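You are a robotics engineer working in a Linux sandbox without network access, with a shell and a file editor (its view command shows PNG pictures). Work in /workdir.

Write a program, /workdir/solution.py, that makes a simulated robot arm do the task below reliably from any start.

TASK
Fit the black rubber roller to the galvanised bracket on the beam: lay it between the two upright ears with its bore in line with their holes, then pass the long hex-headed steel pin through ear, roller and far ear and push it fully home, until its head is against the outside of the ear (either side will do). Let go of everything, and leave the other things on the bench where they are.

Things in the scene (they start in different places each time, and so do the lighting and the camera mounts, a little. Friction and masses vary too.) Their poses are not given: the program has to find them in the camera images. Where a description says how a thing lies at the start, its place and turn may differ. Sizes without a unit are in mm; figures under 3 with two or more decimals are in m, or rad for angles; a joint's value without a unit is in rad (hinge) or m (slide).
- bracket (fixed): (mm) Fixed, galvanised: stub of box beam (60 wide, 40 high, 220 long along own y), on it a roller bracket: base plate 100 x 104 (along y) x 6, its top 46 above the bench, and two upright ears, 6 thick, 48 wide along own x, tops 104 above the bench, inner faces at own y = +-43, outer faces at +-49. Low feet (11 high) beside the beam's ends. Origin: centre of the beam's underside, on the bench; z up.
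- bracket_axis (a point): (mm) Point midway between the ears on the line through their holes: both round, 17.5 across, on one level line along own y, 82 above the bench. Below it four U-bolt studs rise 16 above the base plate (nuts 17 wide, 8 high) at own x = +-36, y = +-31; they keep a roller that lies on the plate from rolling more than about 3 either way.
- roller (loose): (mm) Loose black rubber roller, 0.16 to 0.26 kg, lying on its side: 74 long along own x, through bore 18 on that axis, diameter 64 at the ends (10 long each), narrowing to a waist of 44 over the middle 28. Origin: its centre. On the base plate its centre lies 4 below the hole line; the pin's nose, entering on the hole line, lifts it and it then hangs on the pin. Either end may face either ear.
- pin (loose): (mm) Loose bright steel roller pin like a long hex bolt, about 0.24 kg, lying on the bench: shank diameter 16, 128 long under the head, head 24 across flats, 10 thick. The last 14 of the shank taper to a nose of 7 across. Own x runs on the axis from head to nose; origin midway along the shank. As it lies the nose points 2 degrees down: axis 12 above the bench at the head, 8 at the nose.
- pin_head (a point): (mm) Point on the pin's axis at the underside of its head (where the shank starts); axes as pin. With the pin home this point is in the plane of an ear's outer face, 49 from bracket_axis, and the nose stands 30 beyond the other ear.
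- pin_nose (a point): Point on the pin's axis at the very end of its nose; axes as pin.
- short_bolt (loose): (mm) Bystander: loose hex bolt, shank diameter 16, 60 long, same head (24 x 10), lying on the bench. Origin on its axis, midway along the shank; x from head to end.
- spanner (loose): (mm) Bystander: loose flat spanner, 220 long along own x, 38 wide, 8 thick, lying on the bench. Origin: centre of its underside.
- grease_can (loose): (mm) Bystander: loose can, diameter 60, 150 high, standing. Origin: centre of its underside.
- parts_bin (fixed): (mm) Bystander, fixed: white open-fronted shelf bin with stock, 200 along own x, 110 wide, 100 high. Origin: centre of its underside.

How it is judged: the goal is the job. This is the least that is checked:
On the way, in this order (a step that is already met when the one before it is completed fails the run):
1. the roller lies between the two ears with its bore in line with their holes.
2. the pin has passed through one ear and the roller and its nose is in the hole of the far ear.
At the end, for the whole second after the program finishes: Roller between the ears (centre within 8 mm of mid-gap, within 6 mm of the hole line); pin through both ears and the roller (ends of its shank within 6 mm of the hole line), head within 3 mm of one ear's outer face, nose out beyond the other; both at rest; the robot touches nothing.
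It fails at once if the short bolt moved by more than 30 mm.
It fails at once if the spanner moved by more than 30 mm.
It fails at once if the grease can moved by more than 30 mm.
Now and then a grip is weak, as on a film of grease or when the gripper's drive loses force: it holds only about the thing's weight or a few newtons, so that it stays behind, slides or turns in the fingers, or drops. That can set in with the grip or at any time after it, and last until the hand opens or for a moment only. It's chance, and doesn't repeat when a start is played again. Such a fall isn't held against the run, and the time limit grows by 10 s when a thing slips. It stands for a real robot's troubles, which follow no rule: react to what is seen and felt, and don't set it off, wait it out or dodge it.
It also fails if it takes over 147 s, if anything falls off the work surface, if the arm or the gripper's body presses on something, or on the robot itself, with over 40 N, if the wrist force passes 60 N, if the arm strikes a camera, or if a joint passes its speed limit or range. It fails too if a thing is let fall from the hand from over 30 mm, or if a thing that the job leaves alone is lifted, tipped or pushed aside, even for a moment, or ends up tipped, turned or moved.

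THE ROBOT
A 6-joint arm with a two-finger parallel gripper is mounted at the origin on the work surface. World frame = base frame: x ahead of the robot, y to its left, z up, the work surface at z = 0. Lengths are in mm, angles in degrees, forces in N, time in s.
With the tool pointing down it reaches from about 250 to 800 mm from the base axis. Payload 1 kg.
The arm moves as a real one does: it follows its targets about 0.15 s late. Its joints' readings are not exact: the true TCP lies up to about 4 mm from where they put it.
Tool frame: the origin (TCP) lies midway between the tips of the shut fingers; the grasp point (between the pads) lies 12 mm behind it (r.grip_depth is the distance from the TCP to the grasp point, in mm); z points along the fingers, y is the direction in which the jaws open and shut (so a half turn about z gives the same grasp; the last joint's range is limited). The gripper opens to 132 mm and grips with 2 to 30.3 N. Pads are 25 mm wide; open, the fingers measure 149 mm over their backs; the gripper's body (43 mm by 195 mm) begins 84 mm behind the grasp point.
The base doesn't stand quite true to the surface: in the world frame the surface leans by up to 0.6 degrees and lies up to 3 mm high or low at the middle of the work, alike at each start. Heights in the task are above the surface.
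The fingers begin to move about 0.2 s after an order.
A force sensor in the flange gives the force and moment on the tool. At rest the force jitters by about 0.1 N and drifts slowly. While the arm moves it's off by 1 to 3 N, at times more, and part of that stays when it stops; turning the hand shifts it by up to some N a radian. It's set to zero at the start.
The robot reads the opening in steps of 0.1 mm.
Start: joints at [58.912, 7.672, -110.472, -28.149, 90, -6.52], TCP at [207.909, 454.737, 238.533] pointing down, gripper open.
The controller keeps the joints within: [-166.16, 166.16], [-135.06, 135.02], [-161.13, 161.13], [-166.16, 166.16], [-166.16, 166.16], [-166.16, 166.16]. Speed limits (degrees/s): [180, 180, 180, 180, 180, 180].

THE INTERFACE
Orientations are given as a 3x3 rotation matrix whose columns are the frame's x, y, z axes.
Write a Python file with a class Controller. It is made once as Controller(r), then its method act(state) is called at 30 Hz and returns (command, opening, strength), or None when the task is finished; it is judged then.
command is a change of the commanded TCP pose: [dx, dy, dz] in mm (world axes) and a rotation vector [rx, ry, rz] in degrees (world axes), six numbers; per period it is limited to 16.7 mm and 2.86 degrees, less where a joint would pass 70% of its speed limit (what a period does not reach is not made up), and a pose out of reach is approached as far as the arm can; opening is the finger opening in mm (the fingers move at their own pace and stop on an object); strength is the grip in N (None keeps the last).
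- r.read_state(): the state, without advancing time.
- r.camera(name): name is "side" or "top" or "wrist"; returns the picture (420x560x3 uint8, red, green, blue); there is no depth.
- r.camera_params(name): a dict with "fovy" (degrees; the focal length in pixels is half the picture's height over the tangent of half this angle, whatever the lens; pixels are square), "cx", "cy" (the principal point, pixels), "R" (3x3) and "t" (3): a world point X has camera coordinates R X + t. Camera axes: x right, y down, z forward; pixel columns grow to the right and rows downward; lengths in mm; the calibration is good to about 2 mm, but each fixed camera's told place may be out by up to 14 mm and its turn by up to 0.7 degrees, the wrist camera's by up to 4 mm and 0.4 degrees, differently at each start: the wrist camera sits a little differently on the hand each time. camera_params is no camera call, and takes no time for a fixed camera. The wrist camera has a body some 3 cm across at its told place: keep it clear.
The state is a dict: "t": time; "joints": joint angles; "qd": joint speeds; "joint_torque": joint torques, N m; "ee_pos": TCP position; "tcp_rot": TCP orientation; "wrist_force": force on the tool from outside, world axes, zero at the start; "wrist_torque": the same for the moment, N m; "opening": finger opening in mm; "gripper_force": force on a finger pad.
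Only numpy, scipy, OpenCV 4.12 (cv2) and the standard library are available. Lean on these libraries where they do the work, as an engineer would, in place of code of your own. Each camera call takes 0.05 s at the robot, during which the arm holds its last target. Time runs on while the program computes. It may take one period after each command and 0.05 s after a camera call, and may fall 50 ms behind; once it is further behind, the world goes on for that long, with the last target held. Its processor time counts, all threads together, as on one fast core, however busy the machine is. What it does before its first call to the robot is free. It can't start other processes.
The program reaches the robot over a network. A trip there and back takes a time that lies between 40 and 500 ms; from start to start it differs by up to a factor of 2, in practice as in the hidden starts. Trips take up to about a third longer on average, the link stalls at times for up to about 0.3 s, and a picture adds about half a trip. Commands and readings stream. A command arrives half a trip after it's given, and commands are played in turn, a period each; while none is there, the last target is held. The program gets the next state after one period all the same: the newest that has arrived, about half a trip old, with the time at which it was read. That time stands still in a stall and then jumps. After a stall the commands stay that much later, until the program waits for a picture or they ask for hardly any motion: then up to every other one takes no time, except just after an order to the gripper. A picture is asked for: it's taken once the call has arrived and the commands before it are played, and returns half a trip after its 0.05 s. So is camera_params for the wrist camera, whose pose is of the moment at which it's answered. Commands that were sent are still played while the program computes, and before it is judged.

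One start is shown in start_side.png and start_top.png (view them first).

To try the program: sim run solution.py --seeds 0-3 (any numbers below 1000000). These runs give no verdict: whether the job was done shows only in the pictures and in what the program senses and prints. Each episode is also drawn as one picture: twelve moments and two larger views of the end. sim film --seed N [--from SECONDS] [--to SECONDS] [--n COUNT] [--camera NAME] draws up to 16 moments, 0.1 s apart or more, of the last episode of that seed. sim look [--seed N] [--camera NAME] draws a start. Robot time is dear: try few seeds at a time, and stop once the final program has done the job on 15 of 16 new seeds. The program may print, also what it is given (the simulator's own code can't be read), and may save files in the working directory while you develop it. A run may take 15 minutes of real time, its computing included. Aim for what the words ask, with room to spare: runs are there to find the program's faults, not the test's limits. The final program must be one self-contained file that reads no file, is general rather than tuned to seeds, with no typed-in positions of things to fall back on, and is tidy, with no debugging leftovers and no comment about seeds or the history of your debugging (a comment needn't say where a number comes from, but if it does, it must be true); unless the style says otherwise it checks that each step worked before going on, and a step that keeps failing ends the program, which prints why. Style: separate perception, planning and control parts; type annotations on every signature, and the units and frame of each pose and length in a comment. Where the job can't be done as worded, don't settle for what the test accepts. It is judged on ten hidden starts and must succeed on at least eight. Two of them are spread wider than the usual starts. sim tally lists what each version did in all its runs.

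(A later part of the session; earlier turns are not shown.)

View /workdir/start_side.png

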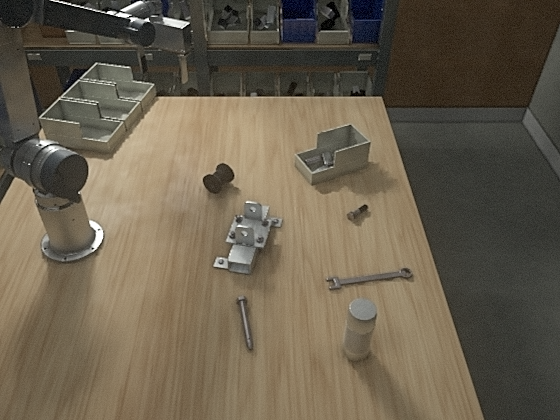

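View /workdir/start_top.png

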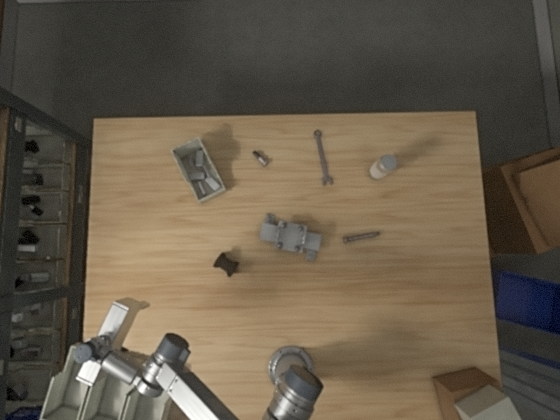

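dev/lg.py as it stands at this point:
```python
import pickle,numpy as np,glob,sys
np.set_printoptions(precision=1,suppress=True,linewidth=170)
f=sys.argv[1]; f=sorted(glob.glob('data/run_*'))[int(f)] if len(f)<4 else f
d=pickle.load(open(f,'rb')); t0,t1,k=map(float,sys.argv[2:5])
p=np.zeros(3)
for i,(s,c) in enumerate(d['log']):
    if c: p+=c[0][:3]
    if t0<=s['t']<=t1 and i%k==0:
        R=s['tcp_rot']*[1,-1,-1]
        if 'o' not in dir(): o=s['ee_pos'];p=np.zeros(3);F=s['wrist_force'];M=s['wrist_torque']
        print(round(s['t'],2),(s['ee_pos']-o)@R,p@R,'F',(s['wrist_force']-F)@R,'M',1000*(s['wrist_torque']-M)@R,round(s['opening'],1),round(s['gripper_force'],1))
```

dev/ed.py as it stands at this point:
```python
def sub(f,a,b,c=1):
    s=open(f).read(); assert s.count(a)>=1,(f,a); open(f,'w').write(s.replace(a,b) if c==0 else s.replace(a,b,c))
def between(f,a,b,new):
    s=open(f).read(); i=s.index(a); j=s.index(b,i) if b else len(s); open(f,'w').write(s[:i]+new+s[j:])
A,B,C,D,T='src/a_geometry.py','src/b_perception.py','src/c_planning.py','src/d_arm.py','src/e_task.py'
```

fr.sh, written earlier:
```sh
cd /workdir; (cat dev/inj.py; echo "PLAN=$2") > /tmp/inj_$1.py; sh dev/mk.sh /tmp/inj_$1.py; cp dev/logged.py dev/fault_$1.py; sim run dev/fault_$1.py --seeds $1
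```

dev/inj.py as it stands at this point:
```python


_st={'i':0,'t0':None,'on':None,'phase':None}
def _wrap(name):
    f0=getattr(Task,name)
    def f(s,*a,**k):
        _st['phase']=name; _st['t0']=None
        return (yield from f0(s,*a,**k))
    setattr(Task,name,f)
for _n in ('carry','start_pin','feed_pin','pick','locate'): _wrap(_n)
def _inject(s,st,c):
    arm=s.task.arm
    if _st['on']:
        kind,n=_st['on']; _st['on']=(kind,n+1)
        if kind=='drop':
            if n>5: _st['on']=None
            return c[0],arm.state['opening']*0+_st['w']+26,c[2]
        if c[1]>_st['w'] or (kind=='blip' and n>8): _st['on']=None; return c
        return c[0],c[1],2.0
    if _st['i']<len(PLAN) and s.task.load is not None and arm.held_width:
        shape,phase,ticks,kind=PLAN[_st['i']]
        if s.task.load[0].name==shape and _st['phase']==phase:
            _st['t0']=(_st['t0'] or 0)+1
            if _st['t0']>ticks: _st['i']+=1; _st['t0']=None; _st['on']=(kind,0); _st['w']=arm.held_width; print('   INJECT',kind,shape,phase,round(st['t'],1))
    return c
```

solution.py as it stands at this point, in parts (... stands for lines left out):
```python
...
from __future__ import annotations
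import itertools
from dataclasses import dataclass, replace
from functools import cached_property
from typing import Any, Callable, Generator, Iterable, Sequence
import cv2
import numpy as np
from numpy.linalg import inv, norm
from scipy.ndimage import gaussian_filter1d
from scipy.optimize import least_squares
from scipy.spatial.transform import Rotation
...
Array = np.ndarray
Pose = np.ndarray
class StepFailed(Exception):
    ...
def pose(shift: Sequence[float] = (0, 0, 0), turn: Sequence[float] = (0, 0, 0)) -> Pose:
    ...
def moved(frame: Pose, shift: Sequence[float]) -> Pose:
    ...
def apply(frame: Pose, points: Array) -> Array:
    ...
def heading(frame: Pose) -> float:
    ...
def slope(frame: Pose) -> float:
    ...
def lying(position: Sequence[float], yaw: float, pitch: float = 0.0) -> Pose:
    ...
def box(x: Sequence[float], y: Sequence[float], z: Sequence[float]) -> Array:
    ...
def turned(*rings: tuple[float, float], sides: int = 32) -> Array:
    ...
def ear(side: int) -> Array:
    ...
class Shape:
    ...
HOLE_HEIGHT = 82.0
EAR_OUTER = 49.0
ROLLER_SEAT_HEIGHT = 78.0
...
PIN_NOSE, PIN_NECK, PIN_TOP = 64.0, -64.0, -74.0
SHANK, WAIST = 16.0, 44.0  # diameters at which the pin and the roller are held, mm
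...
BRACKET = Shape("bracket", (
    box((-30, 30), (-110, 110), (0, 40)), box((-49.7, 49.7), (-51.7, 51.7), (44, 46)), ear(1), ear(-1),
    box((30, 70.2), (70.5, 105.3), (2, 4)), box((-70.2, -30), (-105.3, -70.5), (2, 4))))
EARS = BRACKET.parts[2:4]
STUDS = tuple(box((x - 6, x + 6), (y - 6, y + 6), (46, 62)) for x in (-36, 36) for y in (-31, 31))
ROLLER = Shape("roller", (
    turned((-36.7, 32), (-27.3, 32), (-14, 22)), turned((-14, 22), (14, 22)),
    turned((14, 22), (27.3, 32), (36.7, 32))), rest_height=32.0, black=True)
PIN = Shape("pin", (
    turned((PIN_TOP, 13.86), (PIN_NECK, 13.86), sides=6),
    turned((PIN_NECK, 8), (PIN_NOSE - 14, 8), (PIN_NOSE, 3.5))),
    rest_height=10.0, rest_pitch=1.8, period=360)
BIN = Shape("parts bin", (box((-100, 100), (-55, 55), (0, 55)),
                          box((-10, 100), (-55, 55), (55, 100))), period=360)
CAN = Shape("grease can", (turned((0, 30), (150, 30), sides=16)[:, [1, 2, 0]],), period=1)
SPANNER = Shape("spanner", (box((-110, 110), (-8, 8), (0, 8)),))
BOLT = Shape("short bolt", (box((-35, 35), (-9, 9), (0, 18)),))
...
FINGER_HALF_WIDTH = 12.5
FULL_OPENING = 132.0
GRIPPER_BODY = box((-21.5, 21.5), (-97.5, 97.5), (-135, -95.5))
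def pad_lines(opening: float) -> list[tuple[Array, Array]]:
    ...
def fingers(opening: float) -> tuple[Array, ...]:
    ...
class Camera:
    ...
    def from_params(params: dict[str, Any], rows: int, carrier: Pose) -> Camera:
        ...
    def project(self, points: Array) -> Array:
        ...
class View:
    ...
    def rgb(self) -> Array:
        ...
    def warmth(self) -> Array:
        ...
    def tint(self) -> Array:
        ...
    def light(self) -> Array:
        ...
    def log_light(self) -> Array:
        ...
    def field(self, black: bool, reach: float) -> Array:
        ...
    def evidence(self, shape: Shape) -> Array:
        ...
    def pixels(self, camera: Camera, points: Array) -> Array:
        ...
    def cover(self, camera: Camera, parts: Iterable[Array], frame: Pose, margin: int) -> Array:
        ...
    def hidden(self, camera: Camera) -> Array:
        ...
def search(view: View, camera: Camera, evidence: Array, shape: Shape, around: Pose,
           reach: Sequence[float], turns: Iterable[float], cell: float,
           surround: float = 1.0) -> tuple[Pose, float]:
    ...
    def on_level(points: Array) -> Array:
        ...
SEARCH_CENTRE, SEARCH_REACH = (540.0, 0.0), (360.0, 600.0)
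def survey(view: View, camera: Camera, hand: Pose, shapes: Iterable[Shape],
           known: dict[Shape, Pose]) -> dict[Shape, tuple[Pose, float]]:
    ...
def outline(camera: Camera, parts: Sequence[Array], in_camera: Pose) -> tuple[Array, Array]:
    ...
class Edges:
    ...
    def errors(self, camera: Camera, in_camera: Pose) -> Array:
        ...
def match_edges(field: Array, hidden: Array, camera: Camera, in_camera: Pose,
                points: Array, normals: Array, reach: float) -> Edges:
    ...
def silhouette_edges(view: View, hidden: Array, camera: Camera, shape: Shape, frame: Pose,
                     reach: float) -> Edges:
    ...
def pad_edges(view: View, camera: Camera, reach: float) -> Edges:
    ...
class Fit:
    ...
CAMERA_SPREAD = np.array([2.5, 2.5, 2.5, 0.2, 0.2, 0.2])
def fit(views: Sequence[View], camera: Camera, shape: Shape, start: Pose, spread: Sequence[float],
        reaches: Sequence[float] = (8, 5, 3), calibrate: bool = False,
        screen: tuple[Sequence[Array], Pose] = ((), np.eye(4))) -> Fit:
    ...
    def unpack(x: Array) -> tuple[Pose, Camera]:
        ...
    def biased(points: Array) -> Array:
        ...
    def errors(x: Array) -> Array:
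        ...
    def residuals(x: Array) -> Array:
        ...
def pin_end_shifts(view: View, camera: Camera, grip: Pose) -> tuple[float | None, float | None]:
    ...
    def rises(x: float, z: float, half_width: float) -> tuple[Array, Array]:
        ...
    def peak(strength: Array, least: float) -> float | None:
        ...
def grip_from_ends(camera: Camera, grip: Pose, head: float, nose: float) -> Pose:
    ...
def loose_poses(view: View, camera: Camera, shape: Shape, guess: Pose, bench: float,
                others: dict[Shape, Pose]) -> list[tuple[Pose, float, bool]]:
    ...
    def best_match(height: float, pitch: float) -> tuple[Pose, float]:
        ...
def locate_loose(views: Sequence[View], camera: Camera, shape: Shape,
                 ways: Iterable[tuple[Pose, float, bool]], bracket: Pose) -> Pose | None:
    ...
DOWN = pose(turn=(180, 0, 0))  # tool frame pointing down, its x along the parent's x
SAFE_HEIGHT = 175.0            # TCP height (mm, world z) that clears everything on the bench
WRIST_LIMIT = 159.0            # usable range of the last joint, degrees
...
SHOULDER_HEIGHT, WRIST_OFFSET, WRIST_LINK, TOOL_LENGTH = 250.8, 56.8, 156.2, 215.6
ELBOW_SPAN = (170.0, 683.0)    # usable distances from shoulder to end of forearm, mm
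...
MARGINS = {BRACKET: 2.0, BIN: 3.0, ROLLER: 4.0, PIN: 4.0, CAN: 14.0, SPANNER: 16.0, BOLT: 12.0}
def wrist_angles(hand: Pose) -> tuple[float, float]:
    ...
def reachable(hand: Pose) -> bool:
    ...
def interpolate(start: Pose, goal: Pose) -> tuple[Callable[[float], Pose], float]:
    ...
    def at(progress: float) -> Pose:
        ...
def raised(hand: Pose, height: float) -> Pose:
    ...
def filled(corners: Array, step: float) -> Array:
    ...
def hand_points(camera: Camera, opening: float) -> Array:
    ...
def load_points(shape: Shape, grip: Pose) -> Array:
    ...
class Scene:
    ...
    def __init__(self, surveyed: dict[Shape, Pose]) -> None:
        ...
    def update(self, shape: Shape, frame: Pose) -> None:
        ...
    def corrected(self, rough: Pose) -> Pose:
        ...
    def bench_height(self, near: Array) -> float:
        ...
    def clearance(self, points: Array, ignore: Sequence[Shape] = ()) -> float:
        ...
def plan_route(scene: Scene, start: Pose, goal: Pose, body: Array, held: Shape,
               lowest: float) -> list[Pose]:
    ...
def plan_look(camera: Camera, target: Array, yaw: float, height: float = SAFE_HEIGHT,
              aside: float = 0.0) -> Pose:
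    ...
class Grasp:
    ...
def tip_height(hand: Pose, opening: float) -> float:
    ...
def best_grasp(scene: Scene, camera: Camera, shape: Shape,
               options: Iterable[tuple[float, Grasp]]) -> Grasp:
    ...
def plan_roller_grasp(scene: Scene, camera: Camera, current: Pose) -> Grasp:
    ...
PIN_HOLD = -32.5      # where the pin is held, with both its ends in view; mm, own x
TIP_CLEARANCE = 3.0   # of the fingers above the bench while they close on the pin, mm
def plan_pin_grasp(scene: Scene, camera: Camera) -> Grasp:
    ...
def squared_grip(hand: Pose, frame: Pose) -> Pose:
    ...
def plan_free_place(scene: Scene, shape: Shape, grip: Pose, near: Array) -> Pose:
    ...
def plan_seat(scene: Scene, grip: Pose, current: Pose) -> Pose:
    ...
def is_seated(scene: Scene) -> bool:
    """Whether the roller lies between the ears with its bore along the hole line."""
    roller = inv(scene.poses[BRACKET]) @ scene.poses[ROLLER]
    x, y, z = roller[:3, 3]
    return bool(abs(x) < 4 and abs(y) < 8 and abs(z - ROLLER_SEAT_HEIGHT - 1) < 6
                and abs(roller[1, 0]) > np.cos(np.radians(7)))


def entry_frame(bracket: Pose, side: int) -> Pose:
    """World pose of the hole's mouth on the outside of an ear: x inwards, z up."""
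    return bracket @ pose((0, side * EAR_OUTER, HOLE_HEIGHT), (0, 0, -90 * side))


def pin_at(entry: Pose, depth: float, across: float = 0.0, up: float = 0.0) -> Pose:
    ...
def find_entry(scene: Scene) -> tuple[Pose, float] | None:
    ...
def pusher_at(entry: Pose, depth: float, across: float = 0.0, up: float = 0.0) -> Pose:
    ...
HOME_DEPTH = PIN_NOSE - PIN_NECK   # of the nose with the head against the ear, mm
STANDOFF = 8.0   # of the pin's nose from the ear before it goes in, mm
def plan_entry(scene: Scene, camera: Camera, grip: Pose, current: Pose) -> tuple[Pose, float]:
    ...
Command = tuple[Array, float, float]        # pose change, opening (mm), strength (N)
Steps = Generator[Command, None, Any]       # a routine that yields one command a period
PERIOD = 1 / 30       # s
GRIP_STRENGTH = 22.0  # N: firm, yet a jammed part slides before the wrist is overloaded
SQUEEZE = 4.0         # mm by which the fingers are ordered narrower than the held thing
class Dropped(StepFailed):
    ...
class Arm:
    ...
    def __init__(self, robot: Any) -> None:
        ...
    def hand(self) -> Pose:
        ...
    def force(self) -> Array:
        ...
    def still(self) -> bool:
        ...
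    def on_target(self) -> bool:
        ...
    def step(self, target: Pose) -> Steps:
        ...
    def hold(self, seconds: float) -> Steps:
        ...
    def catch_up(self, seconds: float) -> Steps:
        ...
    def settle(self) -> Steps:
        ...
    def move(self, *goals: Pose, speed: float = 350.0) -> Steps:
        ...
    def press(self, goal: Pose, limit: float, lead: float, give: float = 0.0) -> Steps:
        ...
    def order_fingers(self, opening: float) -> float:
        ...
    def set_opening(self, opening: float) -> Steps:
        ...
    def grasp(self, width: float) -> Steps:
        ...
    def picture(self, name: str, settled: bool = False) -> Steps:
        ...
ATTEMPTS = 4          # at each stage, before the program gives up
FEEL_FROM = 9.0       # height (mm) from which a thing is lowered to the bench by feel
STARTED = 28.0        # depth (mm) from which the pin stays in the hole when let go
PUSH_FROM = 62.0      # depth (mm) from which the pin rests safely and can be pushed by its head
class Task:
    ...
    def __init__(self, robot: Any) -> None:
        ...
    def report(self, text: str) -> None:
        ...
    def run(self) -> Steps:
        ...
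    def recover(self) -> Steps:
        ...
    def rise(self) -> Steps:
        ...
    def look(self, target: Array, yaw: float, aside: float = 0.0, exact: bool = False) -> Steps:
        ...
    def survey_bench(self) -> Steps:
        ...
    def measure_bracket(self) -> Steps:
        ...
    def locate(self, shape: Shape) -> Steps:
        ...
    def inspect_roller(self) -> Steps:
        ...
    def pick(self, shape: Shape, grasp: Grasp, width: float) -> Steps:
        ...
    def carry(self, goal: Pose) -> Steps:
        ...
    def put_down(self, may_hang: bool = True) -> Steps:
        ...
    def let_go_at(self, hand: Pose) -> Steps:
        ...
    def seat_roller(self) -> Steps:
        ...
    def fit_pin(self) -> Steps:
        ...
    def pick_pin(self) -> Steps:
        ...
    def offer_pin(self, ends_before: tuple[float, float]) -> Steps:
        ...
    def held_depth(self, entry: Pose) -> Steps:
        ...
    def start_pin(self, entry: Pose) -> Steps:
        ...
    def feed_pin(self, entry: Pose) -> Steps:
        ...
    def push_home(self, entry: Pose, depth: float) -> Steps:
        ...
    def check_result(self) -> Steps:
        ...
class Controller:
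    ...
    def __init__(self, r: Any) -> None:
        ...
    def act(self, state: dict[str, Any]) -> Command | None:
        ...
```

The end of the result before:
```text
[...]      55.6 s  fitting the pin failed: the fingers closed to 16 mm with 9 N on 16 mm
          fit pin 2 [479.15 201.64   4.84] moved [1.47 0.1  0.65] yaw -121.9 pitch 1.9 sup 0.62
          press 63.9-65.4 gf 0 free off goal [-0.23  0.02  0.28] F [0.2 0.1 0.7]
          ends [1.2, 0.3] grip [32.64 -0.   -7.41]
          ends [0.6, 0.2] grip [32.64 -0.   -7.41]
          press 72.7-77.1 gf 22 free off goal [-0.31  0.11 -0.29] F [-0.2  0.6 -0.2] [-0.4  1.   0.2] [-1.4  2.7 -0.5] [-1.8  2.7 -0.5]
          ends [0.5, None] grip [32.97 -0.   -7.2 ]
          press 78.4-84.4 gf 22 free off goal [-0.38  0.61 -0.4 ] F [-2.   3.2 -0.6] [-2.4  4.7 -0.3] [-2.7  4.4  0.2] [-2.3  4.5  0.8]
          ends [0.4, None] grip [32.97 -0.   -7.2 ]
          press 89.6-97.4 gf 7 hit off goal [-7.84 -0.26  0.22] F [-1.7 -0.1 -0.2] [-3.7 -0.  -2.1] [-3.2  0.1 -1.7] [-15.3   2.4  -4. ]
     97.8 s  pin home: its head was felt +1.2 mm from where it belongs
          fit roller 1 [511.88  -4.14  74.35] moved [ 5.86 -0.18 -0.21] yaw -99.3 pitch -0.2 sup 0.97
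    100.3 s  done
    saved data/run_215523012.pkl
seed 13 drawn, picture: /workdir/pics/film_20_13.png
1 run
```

```bash
cd /workdir; python3 dev/lg.py -1 53.4 56.2 3 | awk '{print $1,$(NF-1),$NF}' | tr '\n' ';'; echo; python3 - <<'E'
import sys;sys.path.insert(0,'dev')
from ed import *
between(C,'    x, y, z = roller[:3, 3]','def entry_frame','''    ends = apply(roller, np.array([(-37, 0, 0), (37, 0, 0)])) - (0, 0, ROLLER_SEAT_HEIGHT + 1)
    return bool(abs(roller[1, 3]) < 8 and (np.abs(ends[:, ::2]) < (3.5, 6)).all())


''')
# harsher emulation: let the pin turn, by easing the fingers for a moment
sub('dev/inj.py',"        if c[1]>_st","        if kind=='ease':\n            if n>1: _st['on']=None\n            return c[0],_st['w']+1.2,2.0\n        if c[1]>_st")
E
sh dev/fr.sh 14 "[('pin','carry',20,'weak')]"; sh dev/fr.sh 15 "[('pin','start_pin',12,'drop')]"; sh dev/fr.sh 16 "[('pin','feed_pin',3,'drop')]"
```

```text
53.53 29.9 0.0;53.6 29.9 0.0;53.69 29.9 0.0;53.77 29.9 0.0;53.84 29.9 0.0;53.94 29.9 0.0;54.66 15.7 8.9;54.83 15.7 8.9;54.93 15.7 8.9;55.02 15.7 8.9;55.12 15.7 8.9;55.23 15.7 8.9;55.33 15.7 8.9;55.42 15.7 8.9;55.52 15.7 8.9;55.64 15.7 8.9;55.73 15.7 8.9;55.78 15.7 8.9;55.88 15.7 8.9;56.02 15.7 8.9;
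seed 14: ran (113.64 s, 2.42 s of it while the program computed)
  peaks (forces smoothed over 0.04 s; joint_speed as a share of its limit): {'wrist_N': 16.92, 'joint_speed': 0.47}
  printed:
          fit bracket 3 [630.15 -67.53  -3.69] moved [-1.2   0.78 -3.69] yaw 14.9 pitch 0.3 sup 0.99
          fit roller 2 [457.03 374.65  23.97] moved [ 3.23 -0.28 -4.33] yaw 105.5 pitch 0.1 sup 0.89
          fit roller 1 [630.51 -67.55 142.31] moved [-0.34  0.03  0.24] yaw 104.9 pitch 0.4 sup 1.00
          press 28.7-30.4 gf 22 hit off goal [0.07 0.07 4.07] F [-1.7 -2.5  4.8]
          fit roller 1 [631.26 -67.71  73.83] moved [-0.39 -0.61 -0.47] yaw 105.0 pitch 0.2 sup 0.74
     33.6 s  roller seated
          fit pin 2 [ 560.38 -234.31    7.58] moved [0.57 0.59 1.73] yaw 100.1 pitch 1.8 sup 0.89
          press 43.2-44.9 gf 0 free off goal [-0.18  0.18 -0.15] F [ 0.4 -0.1  0.1]
          ends [-1.9, -1.8] grip [32.76 -0.   -7.23]
       INJECT weak pin carry 48.3
          ends [None, None] grip [32.76 -0.   -7.23]
     50.6 s  fitting the pin failed: the pin has slipped in the fingers
     51.4 s  emptying the hand failed: it slipped out of the fingers
          fit pin 2 [ 711.95 -214.96    8.26] moved [0.78 0.15 1.61] yaw 144.5 pitch 1.8 sup 0.93
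          press 58.4-59.7 gf 0 free off goal [-0.03  0.06  0.34] F [-0.4  0.7  0.2]
          ends [-2.5, None] grip [32.83 -0.   -5.45]
          press 64.0-66.6 gf 22 free off goal [-0.65  0.02  0.36] F [-1.8  1.4  3.5]
     67.5 s  fitting the pin failed: the pin did not come up level
          fit pin 2 [ 716.75 -213.18    4.57] moved [ 1.41 -0.21 -2.21] yaw 138.7 pitch 1.8 sup 0.89
          press 75.9-77.4 gf 3 hit off goal [-0.36  0.06  0.61] F [4.4 2.2 5.9]
          ends [-5.2, None] grip [32.61 -0.   -5.54]
          press 82.7-86.9 gf 22 free off goal [1.47 1.17 0.2 ] F [-0.5  0.2 -0.2]
     87.8 s  fitting the pin failed: the pin did not come up level
          fit pin 2 [ 715.66 -213.96    2.86] moved [-0.14 -0.57 -3.95] yaw 139.7 pitch 1.8 sup 0.87
          press 96.3-97.3 gf 3 hit off goal [-0.31 -0.15  2.32] F [6.3 3.2 6.4]
          ends [-6.7, None] grip [32.68 -0.   -3.99]
          press 102.5-109.0 gf 22 free off goal [1.37 0.83 0.36] F [-0.8 -0.1  0.1]
    109.9 s  fitting the pin failed: the pin did not come up level
    111.8 s  gave up: fitting the pin failed 4 times
    saved data/run_215646578.pkl
seed 14 drawn, picture: /workdir/pics/film_21_14.png
1 run
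seed 15: ran (108.11 s, 1.6 s of it while the program computed)
  peaks (forces smoothed over 0.04 s; joint_speed as a share of its limit): {'wrist_N': 25.51, 'joint_speed': 0.56}
  printed:
          fit bracket 3 [556.37 135.02  -4.57] moved [-2.4  -0.28 -4.57] yaw 162.2 pitch -0.3 sup 0.98
          fit roller 2 [409.26 224.54  26.99] moved [ 1.7   0.47 -0.44] yaw 44.0 pitch 0.1 sup 0.90
          fit roller 1 [556.76 135.96 140.82] moved [ 0.71 -0.02 -0.54] yaw 72.1 pitch 0.8 sup 1.00
          press 22.9-24.2 gf 22 hit off goal [0.11 0.12 3.94] F [ 1.8 -3.4  5.5]
          fit roller 1 [557.13 134.66  71.74] moved [ 0.41  0.45 -1.69] yaw -107.8 pitch -0.4 sup 0.89
     27.1 s  roller seated
          fit pin 2 [ 372.1  -304.43   10.13] moved [2.59 2.05 4.99] yaw 102.2 pitch 1.9 sup 0.83
          press 36.2-37.5 gf 0 free off goal [-0.19  0.19  0.33] F [-0.3 -0.3  0.3]
          ends [-0.8, -1.7] grip [32.82 -0.   -7.38]
          ends [-0.7, -1.7] grip [32.82 -0.   -7.38]
       INJECT drop pin start_pin 44.1
     45.3 s  fitting the pin failed: it slipped out of the fingers
          fit pin 2 [520.52   1.47   7.87] moved [0.02 2.83 2.05] yaw 74.0 pitch 1.8 sup 0.37
          fit pin 2 [513.81 -15.66  23.15] moved [ 31.27   7.   -54.23] yaw -102.5 pitch 12.0 sup 0.61
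          fit pin 2 [518.2   -3.8   37.26] moved [0.46 0.4  9.78] yaw 73.6 pitch -26.3 sup 0.50
          fit pin 2 [513.08 -18.79  22.59] moved [-0.78 -0.68 -5.76] yaw -102.9 pitch 12.5 sup 0.60
          fit pin 2 [513.63 -16.13  23.25] moved [ 19.     1.72 -22.57] yaw -102.4 pitch 10.4 sup 0.56
     50.4 s  moving the pin to a better place
          press 60.5-62.6 gf 22 free off goal [ 0.36 -0.17  0.29] F [-1.2 -0.1  4.5]
          fit pin 2 [ 501.4  -114.89    9.9 ] moved [0.53 0.01 2.48] yaw 167.3 pitch 1.9 sup 0.91
          press 72.6-73.8 gf 0 free off goal [-0.02  0.06  0.33] F [-0.   0.3  0.2]
          ends [0.3, -2.3] grip [32.44 -0.   -7.58]
          ends [0.5, -2.3] grip [32.44 -0.   -7.58]
          press 84.3-87.6 gf 22 free off goal [-0.3   0.09 -0.28] F [-0.4 -0.3  0.3] [-1.1  1.   2.9] [-1.8  1.4  3.7] [-2.1  0.9  3.3]
          ends [1.1, None] grip [31.07 -0.   -6.19]
          press 88.7-93.8 gf 22 free off goal [-0.76  0.04  0.81] F [-2.1  1.4  4.7] [-5.7  2.3  8.7] [-5.4  1.1  7.5] [-5.3  0.8  7.5]
          ends [0.5, None] grip [31.07 -0.   -6.19]
          press 98.0-103.8 gf 8 hit off goal [-9.1  -0.69 -0.36] F [-2.8 -0.4  0.1] [-4.7  0.  -2.7] [-4.4 -2.1 -0.2] [-16.7   2.5   7.7]
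    104.2 s  pin home: its head was felt -0.1 mm from where it belongs
          fit roller 1 [558.6  140.69  73.45] moved [-5.78 -0.01  0.04] yaw -107.8 pitch -0.0 sup 0.92
    106.5 s  done
    saved data/run_215752684.pkl
seed 15 drawn, picture: /workdir/pics/film_22_15.png
1 run
seed 16: stopped at 99.27 s: the force at the wrist passed 60 N (99.27 s, 1.0 s of it while the program computed)
  peaks (forces smoothed over 0.04 s; joint_speed as a share of its limit): {'wrist_N': 62.66, 'joint_speed': 0.44}
  printed:
          fit bracket 3 [674.83  22.32  -4.31] moved [ 0.57 -3.79 -4.31] yaw 174.4 pitch -0.4 sup 0.99
          fit roller 2 [ 556.14 -194.37   28.04] moved [0.73 1.1  0.35] yaw 42.6 pitch 0.1 sup 0.91
          fit roller 1 [675.07  21.61 142.14] moved [-0.76  0.01  0.73] yaw 84.4 pitch 0.4 sup 1.00
          press 25.5-27.2 gf 22 hit off goal [-0.54 -0.06  3.61] F [-1.3 -3.4  5.2]
          fit roller 1 [675.87  22.6   73.16] moved [-0.26  0.48 -0.52] yaw -95.4 pitch 0.0 sup 0.83
     30.3 s  roller seated
          fit pin 2 [387.86 310.79   5.63] moved [-2.86 -0.75 -0.28] yaw -51.0 pitch 1.6 sup 0.74
          press 43.1-44.4 gf 0 free off goal [-0.21  0.04  0.36] F [-0.1  0.4 -0.1]
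          ends [4.9, -5.3] grip [32.7 -0.  -7.4]
          press 48.5-50.9 gf 22 free off goal [-0.24  0.23  0.15] F [-1.   0.1  1. ]
     51.8 s  fitting the pin failed: the pin did not come up level
          fit pin 2 [378.21 322.25   4.22] moved [ 2.42  0.4  -1.34] yaw 129.2 pitch 1.8 sup 0.78
          press 62.6-63.8 gf 0 free off goal [ 0.03 -0.18  0.37] F [-0.5 -0.3 -0.1]
          ends [-2.5, -2.8] grip [32.46 -0.   -7.47]
     67.3 s  fitting the pin failed: it slipped out of the fingers
          fit pin 2 [389.91 306.75   4.93] moved [-3.88 -0.42 -0.83] yaw -50.8 pitch 1.6 sup 0.69
          press 77.6-78.8 gf 0 free off goal [-0.06  0.1   0.39] F [ 0.3 -0.  -0.2]
          ends [8.1, -0.1] grip [32.52 -0.   -7.49]
          press 83.0-85.4 gf 22 free off goal [-0.09  0.    0.24] F [-0.   0.5 -0.3]
     86.2 s  fitting the pin failed: the pin did not come up level
          fit pin 2 [380.34 317.35   2.74] moved [ 1.59  0.81 -2.85] yaw 129.4 pitch 1.8 sup 0.80
          press 97.3-98.6 gf 0 free off goal [0.03 0.12 0.31] F [ 0.  -0.2  0.2]
seed 16 drawn, picture: /workdir/pics/film_23_16.png
1 run
```

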